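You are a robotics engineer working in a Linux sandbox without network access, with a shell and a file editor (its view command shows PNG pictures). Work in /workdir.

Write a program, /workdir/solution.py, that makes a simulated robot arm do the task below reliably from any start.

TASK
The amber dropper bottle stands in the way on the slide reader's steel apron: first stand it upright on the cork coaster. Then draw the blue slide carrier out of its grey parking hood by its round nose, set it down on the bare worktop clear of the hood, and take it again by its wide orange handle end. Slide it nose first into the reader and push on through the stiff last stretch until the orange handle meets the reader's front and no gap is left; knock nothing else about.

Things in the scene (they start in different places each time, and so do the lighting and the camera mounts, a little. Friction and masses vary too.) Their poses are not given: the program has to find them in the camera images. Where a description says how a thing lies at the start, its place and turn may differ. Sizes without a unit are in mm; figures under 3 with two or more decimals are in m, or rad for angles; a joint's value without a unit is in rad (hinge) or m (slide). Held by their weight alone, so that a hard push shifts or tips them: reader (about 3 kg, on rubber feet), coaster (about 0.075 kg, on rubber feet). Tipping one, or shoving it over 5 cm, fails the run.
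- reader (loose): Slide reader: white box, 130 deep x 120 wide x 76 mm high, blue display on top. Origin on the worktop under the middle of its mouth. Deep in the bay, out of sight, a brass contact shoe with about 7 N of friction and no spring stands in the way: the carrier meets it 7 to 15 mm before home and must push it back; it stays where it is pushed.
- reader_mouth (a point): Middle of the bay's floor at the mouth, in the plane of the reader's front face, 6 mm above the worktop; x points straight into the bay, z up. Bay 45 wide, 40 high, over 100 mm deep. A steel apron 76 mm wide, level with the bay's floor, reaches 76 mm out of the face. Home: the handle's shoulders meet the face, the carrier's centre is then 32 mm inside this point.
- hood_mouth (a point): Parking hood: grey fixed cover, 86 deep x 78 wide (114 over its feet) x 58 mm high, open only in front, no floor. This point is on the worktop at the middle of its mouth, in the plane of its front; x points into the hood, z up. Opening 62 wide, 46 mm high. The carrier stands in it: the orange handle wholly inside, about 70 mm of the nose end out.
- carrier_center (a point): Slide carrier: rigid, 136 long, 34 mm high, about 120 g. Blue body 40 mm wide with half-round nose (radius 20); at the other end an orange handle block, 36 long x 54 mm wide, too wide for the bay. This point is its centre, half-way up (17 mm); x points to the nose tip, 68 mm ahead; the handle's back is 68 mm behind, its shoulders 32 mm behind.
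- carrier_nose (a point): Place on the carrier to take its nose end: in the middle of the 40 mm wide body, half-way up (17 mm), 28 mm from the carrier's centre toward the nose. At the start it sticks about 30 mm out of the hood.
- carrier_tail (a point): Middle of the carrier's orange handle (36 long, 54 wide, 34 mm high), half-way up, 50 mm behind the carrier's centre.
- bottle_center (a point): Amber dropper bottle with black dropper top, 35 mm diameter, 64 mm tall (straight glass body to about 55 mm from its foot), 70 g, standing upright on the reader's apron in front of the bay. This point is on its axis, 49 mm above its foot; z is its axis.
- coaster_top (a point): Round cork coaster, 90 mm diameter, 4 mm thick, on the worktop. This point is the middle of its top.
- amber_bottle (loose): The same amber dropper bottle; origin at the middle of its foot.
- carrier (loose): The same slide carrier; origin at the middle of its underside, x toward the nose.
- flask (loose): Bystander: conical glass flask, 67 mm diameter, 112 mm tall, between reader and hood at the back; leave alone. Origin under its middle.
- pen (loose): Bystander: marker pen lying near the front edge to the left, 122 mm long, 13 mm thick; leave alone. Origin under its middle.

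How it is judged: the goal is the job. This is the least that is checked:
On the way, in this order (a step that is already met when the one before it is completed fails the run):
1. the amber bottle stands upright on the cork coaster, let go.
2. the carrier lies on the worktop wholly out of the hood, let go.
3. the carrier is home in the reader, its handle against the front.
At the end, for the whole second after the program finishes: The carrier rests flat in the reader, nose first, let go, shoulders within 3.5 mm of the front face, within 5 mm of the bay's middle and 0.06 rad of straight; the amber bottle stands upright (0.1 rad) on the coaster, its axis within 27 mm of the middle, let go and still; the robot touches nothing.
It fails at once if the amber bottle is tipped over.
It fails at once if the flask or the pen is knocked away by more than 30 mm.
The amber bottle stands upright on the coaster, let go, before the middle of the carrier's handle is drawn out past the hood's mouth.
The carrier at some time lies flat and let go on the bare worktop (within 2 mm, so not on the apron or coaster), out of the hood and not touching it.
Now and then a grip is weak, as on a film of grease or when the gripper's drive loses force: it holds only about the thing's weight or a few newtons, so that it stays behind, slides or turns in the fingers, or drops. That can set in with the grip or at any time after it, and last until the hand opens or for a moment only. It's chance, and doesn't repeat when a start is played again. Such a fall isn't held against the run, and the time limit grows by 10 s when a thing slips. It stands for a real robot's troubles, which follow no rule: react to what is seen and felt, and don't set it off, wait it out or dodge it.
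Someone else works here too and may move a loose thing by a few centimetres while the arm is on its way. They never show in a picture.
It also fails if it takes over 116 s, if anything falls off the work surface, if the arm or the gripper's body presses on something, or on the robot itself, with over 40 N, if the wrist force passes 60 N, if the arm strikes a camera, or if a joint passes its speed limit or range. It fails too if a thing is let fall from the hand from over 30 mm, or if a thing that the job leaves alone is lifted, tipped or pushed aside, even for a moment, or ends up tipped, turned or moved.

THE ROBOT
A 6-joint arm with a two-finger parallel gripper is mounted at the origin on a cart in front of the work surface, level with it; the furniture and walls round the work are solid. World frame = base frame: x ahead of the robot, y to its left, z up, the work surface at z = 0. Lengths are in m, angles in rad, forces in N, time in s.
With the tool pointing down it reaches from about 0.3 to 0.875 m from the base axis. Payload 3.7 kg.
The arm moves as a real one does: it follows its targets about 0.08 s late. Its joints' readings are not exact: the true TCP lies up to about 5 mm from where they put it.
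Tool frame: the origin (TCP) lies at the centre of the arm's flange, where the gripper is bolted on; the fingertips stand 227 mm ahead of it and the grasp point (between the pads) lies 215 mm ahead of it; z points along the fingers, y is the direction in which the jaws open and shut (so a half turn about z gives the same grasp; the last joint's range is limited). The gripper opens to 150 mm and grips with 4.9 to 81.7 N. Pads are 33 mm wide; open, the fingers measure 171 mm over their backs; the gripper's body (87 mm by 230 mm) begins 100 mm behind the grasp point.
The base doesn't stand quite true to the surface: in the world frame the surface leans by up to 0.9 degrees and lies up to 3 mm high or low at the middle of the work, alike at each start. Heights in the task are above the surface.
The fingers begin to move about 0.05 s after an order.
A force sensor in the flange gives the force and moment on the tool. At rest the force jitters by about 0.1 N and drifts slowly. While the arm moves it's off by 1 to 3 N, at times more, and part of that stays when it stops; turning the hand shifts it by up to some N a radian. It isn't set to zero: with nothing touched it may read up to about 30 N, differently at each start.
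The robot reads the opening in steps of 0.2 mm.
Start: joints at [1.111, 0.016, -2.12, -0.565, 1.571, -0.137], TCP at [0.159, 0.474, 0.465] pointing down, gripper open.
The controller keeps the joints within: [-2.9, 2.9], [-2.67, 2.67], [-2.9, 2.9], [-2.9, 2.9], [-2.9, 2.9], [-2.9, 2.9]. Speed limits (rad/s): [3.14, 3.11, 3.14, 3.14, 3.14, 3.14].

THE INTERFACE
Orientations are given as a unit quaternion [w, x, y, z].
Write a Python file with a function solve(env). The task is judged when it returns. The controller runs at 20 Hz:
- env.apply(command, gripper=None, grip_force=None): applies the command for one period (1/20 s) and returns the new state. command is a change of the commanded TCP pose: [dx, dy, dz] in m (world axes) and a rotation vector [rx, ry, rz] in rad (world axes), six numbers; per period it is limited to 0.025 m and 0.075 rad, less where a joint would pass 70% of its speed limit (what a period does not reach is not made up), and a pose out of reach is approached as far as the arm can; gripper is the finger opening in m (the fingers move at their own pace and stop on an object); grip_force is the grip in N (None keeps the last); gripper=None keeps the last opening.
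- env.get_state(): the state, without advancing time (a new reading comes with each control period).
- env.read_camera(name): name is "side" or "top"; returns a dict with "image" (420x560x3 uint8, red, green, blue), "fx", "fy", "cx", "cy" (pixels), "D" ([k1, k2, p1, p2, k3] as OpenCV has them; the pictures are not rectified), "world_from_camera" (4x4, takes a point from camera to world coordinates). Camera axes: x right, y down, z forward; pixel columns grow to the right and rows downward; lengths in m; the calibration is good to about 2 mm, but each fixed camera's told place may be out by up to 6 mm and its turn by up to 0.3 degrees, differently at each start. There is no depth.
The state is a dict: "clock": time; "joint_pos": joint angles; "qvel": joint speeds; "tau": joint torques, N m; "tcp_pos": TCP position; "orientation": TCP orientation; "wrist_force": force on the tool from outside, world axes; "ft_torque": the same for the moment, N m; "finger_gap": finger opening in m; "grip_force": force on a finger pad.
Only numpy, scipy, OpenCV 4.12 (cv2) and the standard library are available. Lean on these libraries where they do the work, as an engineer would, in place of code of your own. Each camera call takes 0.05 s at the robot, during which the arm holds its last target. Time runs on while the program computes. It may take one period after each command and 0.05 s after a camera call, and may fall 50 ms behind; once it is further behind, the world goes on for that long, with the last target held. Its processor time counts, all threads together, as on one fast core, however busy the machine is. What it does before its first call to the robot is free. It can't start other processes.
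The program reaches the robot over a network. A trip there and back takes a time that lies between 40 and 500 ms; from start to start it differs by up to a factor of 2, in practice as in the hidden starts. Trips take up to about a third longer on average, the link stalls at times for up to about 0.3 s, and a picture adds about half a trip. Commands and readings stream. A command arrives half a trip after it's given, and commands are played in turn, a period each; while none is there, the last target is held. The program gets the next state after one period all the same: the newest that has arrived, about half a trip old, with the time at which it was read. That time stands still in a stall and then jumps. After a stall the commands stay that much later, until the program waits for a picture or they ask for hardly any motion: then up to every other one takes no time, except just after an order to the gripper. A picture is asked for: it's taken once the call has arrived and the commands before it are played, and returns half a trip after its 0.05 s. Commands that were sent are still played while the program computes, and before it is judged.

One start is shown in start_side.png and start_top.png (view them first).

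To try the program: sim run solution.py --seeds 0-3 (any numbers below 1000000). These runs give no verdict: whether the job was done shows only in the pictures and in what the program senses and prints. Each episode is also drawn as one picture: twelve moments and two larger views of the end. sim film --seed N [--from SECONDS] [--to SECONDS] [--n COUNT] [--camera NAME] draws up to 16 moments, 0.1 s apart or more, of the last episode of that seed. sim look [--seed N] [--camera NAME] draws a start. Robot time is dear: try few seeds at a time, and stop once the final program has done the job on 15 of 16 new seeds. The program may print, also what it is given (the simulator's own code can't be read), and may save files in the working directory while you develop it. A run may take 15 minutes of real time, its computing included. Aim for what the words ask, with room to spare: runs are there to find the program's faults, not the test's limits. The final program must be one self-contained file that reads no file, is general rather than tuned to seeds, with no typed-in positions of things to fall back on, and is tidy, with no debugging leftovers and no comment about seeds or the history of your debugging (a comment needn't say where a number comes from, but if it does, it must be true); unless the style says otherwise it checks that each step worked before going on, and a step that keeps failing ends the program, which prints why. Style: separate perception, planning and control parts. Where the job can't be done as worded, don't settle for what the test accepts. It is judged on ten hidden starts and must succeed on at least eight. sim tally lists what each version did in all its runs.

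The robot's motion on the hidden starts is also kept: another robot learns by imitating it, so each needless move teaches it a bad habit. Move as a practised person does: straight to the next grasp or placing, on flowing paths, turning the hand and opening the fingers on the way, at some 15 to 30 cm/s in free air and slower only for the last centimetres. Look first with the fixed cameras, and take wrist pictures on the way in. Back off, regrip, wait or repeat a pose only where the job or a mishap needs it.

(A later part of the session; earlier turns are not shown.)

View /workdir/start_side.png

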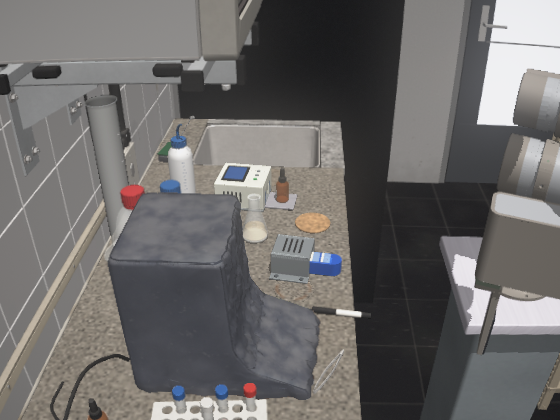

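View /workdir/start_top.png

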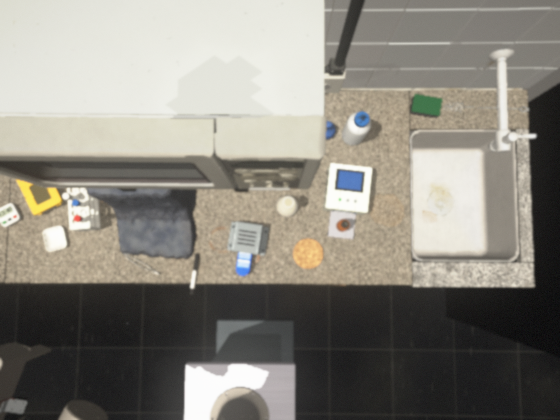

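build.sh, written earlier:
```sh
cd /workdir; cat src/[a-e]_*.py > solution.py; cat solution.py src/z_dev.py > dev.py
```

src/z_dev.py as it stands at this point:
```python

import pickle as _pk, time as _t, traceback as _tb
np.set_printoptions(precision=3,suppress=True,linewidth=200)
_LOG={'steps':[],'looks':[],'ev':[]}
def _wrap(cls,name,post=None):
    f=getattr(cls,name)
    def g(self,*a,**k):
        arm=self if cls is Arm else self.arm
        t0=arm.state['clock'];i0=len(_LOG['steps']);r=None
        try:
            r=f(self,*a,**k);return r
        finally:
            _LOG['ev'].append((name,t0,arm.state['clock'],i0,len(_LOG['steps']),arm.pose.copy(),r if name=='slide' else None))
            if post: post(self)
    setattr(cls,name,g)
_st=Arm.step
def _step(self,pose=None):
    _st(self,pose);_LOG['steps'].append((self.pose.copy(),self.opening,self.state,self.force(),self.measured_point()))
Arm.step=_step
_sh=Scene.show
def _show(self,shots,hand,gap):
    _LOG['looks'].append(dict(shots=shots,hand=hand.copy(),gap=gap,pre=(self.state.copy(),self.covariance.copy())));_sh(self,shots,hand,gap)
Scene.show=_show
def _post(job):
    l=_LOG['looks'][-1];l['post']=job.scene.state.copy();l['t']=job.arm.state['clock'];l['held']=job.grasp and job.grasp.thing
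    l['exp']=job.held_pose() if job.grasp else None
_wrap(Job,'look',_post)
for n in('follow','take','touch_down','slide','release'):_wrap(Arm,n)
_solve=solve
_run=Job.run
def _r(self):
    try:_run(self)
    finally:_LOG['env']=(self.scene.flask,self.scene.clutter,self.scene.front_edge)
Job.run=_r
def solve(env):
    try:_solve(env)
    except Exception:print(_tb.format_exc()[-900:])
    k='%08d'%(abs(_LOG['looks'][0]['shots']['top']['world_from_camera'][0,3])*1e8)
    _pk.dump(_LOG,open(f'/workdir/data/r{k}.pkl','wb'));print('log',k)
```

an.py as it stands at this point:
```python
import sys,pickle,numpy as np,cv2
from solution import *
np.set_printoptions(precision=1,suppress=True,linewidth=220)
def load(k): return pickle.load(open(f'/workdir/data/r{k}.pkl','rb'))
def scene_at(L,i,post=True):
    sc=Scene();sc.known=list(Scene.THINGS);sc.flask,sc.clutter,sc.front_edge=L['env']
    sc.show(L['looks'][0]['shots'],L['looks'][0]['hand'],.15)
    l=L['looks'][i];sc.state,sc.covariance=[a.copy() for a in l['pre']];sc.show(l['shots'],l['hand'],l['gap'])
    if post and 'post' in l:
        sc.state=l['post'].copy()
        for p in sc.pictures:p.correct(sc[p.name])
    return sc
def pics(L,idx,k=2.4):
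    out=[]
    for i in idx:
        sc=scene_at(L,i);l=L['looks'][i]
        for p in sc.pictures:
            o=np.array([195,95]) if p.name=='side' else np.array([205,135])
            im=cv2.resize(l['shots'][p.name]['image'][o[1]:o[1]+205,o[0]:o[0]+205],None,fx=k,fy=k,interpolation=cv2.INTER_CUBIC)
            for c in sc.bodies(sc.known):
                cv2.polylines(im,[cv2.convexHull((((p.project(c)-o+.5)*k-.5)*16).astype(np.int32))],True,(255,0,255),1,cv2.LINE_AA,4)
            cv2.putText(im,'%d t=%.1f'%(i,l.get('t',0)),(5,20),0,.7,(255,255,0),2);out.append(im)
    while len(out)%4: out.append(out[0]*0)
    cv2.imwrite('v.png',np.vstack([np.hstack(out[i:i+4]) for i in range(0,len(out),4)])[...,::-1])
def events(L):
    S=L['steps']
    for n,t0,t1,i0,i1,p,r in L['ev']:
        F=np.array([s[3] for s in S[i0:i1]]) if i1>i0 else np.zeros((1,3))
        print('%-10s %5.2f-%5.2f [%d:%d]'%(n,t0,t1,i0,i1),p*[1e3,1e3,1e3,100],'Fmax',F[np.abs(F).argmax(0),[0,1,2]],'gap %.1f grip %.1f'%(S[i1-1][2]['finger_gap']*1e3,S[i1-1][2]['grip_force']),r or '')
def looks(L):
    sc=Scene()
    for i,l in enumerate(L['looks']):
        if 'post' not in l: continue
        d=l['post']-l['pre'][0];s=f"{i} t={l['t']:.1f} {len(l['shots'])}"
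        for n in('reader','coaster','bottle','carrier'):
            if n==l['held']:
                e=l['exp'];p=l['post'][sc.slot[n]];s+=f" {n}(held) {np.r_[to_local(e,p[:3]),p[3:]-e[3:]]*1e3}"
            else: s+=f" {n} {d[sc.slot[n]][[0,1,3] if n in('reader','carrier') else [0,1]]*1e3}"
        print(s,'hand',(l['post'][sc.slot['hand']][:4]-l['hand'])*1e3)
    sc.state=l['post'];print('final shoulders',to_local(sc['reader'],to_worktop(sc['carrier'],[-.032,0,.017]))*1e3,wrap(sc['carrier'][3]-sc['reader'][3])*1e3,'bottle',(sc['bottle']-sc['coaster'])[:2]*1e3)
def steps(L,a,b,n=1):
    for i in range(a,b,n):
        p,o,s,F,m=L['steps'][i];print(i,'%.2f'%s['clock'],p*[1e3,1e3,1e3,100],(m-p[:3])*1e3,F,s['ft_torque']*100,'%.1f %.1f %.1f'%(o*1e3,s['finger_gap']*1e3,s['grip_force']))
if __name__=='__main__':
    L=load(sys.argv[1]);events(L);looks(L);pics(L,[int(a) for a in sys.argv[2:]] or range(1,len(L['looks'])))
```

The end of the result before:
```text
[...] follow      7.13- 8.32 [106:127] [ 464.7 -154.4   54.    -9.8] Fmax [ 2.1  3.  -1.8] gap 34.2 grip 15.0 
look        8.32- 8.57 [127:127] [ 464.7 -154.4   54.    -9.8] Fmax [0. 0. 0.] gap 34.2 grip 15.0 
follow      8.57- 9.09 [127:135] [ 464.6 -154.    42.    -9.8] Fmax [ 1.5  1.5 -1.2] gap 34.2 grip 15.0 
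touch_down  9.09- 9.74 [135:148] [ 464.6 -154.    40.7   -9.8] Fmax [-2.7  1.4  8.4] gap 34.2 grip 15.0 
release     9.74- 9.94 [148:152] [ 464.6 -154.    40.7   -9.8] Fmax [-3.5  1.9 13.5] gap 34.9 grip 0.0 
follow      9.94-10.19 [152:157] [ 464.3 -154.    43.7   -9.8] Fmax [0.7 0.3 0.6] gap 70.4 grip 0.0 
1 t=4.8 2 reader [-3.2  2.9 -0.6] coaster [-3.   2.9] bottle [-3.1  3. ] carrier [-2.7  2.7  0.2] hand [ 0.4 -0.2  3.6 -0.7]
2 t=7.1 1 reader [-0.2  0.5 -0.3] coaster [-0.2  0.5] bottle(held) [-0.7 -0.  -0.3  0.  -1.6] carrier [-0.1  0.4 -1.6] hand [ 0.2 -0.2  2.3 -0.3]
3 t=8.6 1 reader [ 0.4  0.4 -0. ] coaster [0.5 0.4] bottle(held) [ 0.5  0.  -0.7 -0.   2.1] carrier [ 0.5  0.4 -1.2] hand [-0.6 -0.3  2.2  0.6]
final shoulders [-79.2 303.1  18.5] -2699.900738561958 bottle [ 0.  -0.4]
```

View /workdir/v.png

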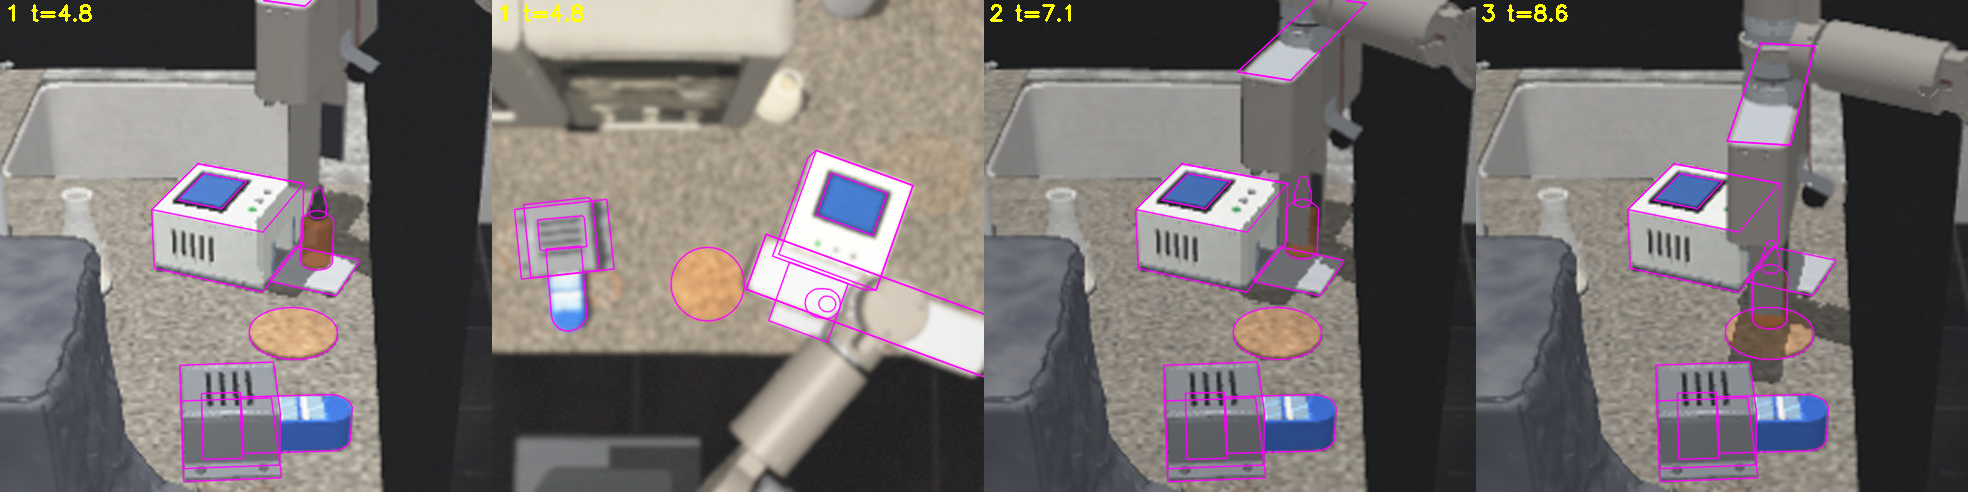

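View /workdir/pics/film_20_0.png

```bash
cd /workdir; cat > src/z_dev.py <<'E'

import pickle as _pk, traceback as _tb
_D={'f':None,'n':0}
def _w(kind,x):
    _pk.dump((kind,x),_D['f']);_D['f'].flush()
def _wrap(cls,name,post=None):
    f=getattr(cls,name)
    def g(self,*a,**k):
        arm=self if cls is Arm else self.arm
        t0=arm.state['clock'];i0=_D['n'];r=None
        try:
            r=f(self,*a,**k);return r
        finally:
            _w('ev',(name,t0,arm.state['clock'],i0,_D['n'],arm.pose.copy(),r if name=='slide' else None))
            if post: post(self)
    setattr(cls,name,g)
_st=Arm.step
def _step(self,pose=None):
    _st(self,pose);_D['n']+=1;_w('steps',(self.pose.copy(),self.opening,self.state,self.force(),self.measured_point()))
Arm.step=_step
_sh=Scene.show
def _show(self,shots,hand,gap):
    if _D['f'] is None:
        k='%08d'%(abs(shots['top']['world_from_camera'][0,3])*1e8);print('log',k);_D['f']=open(f'/workdir/data/r{k}.pkl','wb')
    _w('looks',dict(shots=shots,hand=hand.copy(),gap=gap,pre=(self.state.copy(),self.covariance.copy())));_sh(self,shots,hand,gap)
Scene.show=_show
def _post(job):
    s=job.scene
    _w('post',dict(post=s.state.copy(),t=job.arm.state['clock'],held=job.grasp and job.grasp.thing,exp=job.held_pose() if job.grasp else None))
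    _w('env',(s.flask,s.clutter,s.front_edge))
_wrap(Job,'look',_post)
for n in('follow','take','touch_down','slide','release'):_wrap(Arm,n)
_solve=solve
def solve(env):
    try:_solve(env)
    except Exception:print(_tb.format_exc()[-900:])
E
python3 - <<'E'
s=open('an.py').read()
s=s.replace("def load(k): return pickle.load(open(f'/workdir/data/r{k}.pkl','rb'))","""def load(k):
    L={'steps':[],'looks':[],'ev':[]};f=open(f'/workdir/data/r{k}.pkl','rb')
    while True:
        try: kind,x=pickle.load(f)
        except Exception: return L
        if kind=='post': L['looks'][-1].update(x)
        elif kind=='env': L['env']=x
        else: L[kind].append(x)""")
open('an.py','w').write(s)
E
sh build.sh; sim run dev.py --seeds 0;  python3 an.py 45482487
```

View /workdir/v.png

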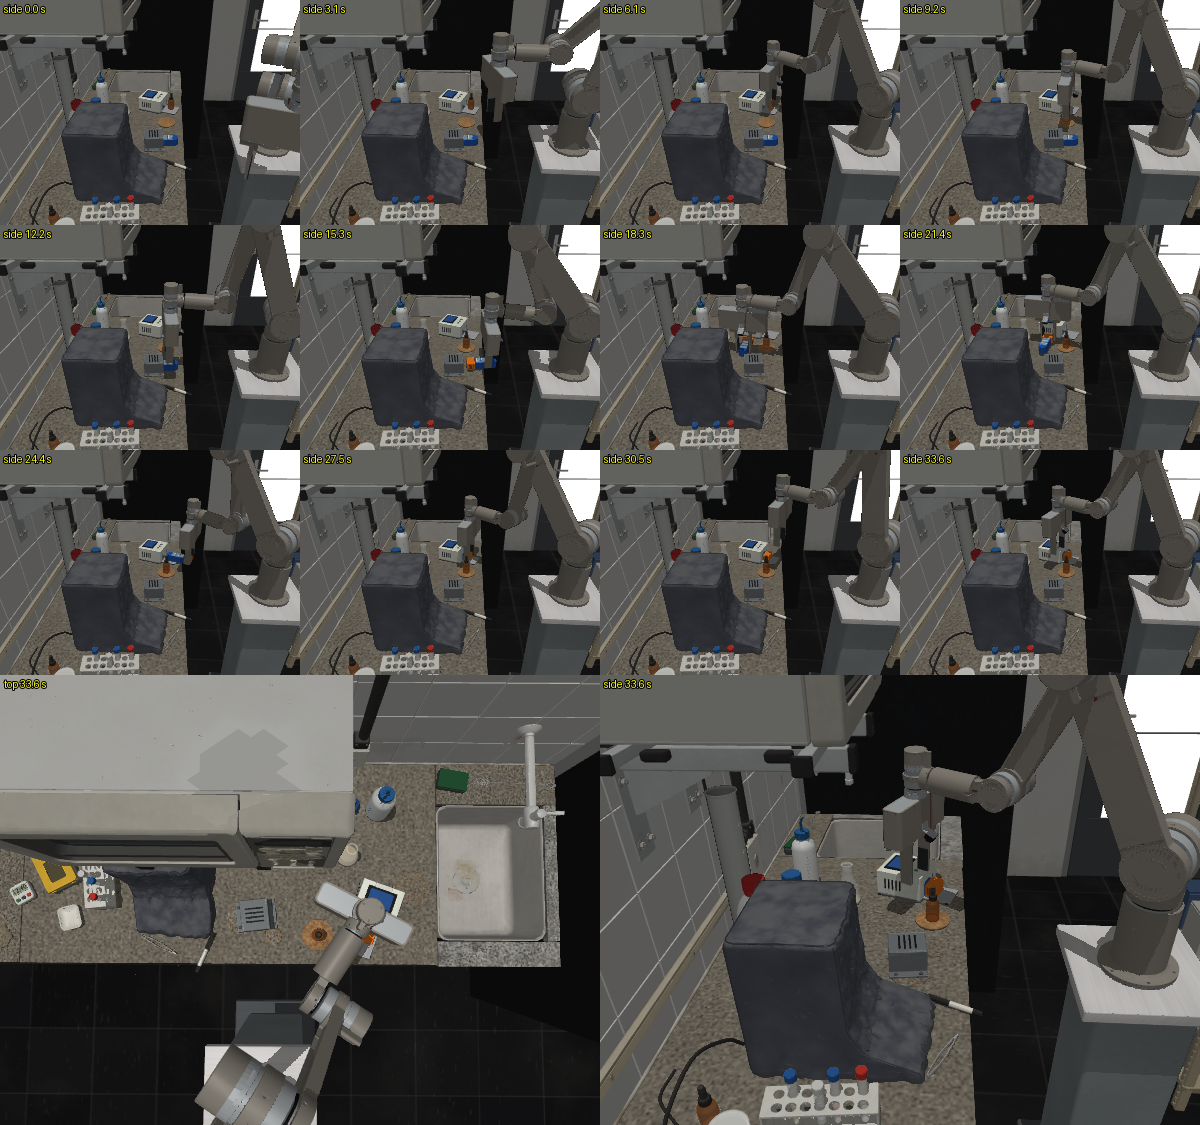

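```text
seed 0: stopped at 31.17 s: the force at the wrist passed 60 N (31.17 s, 2.17 s of it while the program computed)
  peaks (forces smoothed over 0.04 s; joint_speed as a share of its limit): {'wrist_N': 68.52, 'joint_speed': 0.49}
  printed:
    log 45482487
    load_carrier: a gap is left between the handle and the reader
seed 0 drawn, picture: /workdir/pics/film_21_0.png
1 run
follow      0.43- 4.17 [0:67] [ 444.6 -294.3  127.   -34.8] Fmax [ 2.9  3.2 -1.4] gap 66.0 grip 0.0 
look        4.17- 4.67 [67:67] [ 444.6 -294.3  127.   -34.8] Fmax [0. 0. 0.] gap 66.0 grip 0.0 
follow      4.67- 5.91 [67:88] [ 441.5 -292.1   41.9  -34.8] Fmax [2.6 2.2 1.2] gap 66.0 grip 0.0 
take        5.91- 6.46 [88:99] [ 441.5 -292.1   41.9  -34.8] Fmax [ 2.   1.9 -0.7] gap 34.2 grip 15.0 
follow      6.46- 6.81 [99:106] [ 441.5 -292.1   56.9  -34.8] Fmax [ 2.1  2.  -2.5] gap 34.2 grip 15.0 
look        6.81- 7.06 [106:106] [ 441.5 -292.1   56.9  -34.8] Fmax [0. 0. 0.] gap 34.2 grip 15.0 
follow      7.06- 8.28 [106:127] [ 464.8 -155.7   52.   -11.7] Fmax [ 2.4  2.6 -1.7] gap 34.2 grip 15.0 
look        8.28- 8.53 [127:127] [ 464.8 -155.7   52.   -11.7] Fmax [0. 0. 0.] gap 34.2 grip 15.0 
follow      8.53- 9.03 [127:134] [ 464.5 -155.3   41.5  -11.7] Fmax [ 1.6  1.5 -1.3] gap 34.2 grip 15.0 
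touch_down  9.03- 9.28 [134:139] [ 464.5 -155.3   40.8  -11.7] Fmax [-1.3  0.7  3.8] gap 34.2 grip 15.0 
release     9.28- 9.47 [139:143] [ 464.5 -155.3   40.8  -11.7] Fmax [ 0.7  0.4 -0.6] gap 34.9 grip 0.0 
follow      9.47-10.72 [143:168] [447.6  14.7  86.    9.3] Fmax [-1.8 -1.4 -1.1] gap 75.9 grip 0.0 
look       10.72-11.22 [168:168] [447.6  14.7  86.    9.3] Fmax [0. 0. 0.] gap 75.9 grip 0.0 
follow     11.22-12.29 [168:187] [447.4  14.4  20.9   9.2] Fmax [ 1.1 -1.2  1.6] gap 75.9 grip 0.0 
take       12.29-12.89 [187:199] [447.4  14.4  20.9   9.2] Fmax [-0.4  0.7  0.8] gap 40.0 grip 22.0 
follow     12.89-13.14 [199:204] [447.4  14.4  24.9   9.2] Fmax [ 0.4  0.7 -1.2] gap 40.0 grip 22.0 
slide      13.14-14.19 [204:225] [363.9   4.8  30.9   9.2] Fmax [-1.2 -1.3 -2.6] gap 40.0 grip 22.0 
look       14.19-14.44 [225:225] [363.9   4.8  30.9   9.2] Fmax [0. 0. 0.] gap 40.0 grip 22.0 
follow     14.44-17.06 [225:271] [ 574.7 -110.8   22.5 -174.1] Fmax [ 2.4  2.3 -3.8] gap 40.0 grip 22.0 
touch_down 17.06-17.56 [271:281] [ 574.7 -110.8   22.  -174.1] Fmax [-3.1  1.2  9. ] gap 40.0 grip 21.9 
release    17.56-17.76 [281:285] [ 574.7 -110.8   22.  -174.1] Fmax [-4.1  1.7 14.1] gap 40.5 grip 0.0 
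look       17.76-18.27 [285:285] [ 574.7 -110.8   22.  -174.1] Fmax [0. 0. 0.] gap 40.5 grip 0.0 
follow     18.27-19.27 [285:303] [ 561.4 -192.1   21.  -174.4] Fmax [-1.   3.1  2. ] gap 75.9 grip 0.0 
take       19.27-19.73 [303:312] [ 561.4 -192.1   21.  -174.4] Fmax [-0.9  1.   1.2] gap 54.0 grip 22.0 
follow     19.73-20.07 [312:319] [ 561.4 -192.1   36.  -174.4] Fmax [-0.7  1.6  2.6] gap 54.0 grip 22.0 
look       20.07-20.32 [319:319] [ 561.4 -192.1   36.  -174.4] Fmax [0. 0. 0.] gap 54.0 grip 22.0 
follow     20.32-22.85 [319:366] [ 344.4 -243.5   29.5 -348.8] Fmax [ 3.3  3.3 -2.7] gap 54.0 grip 22.0 
look       22.85-23.35 [366:366] [ 344.4 -243.5   29.5 -348.8] Fmax [0. 0. 0.] gap 54.0 grip 22.0 
slide      23.35-28.05 [366:453] [ 459.8 -284.9   29.5 -348.8] Fmax [-11.8   4.1   2.9] gap 54.0 grip 22.0 
release    28.05-28.25 [453:457] [ 459.8 -284.9   29.5 -348.8] Fmax [-14.4   5.    3.4] gap 54.0 grip 22.0 
follow     28.25-29.40 [457:480] [ 400.3 -248.   140.  -348.8] Fmax [-17.4   6.4   7. ] gap 75.9 grip 0.0 
look       29.40-30.07 [480:480] [ 400.3 -248.   140.  -348.8] Fmax [0. 0. 0.] gap 75.9 grip 0.0 
follow     30.07-31.09 [480:496] [ 507.3 -258.4   80.7 -342.4] Fmax [-2.5  1.5  3. ] gap 75.9 grip 0.0 
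1 t=4.7 2 reader [-3.2  2.3 -0.7] coaster [-3.1  2.2] bottle [-3.1  2.3] carrier [-2.9  2.1  0.1] hand [ 0.4 -0.2  1.1 -0.8]
2 t=7.1 1 reader [ 0.   0.1 -0.3] coaster [0. 0.] bottle(held) [-0.8 -0.   0.2  0.  -1.2] carrier [ 0.  -0.1 -1.4] hand [ 0.1 -0.   0.  -0.2]
3 t=8.5 1 reader [0.3 0.2 0.1] coaster [0.4 0.3] bottle(held) [ 0.7 -0.   0.5 -0.   3.3] carrier [ 0.4  0.2 -1.2] hand [-0.4 -0.1  0.9  0.5]
4 t=11.2 2 reader [-0.1 -0.3  0.9] coaster [-0.2 -0.2] bottle [-0.4  0.3] carrier [-0.2 -0.3 -1.8] hand [ 0.3  0.2  1.3 -1.7]
5 t=14.4 1 reader [-0.3  0.   0.7] coaster [-0.4  0. ] bottle [ 0.1 -0.1] carrier(held) [ 0.4 -0.1 -0.9 -0.7 -0.8] hand [ 0.8 -0.1  0.4 -0.9]
6 t=18.3 2 reader [-0.1  0.2  0.5] coaster [-0.1  0.2] bottle [0.1 0.2] carrier [ 1.1  1.1 -3.1] hand [-0.4 -0.2  0.7  0.2]
7 t=20.3 1 reader [-0.1 -0.  -0. ] coaster [-0. -0.] bottle [-0.  -0.1] carrier(held) [ 2.1 -0.1 -0.7  1.  -7. ] hand [-0.  -0.  -0.   0.1]
8 t=23.4 2 reader [0.2 0.2 0.4] coaster [0.2 0.2] bottle [ 0.2 -0. ] carrier(held) [-2.4 -0.2  1.1 -0.2 -7. ] hand [-0.3  0.2  1.1  0.3]
9 t=30.1 2 reader [ 0.4 -0.1  0.6] coaster [ 0. -0.] bottle [ 0.  -0.1] carrier [47.2 30.2 63.4] hand [-0.4  0.3  1.5 -0.6]
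final shoulders [39.3 42.4 25.7] 62.80276533308849 bottle [0.4 0. ]
```

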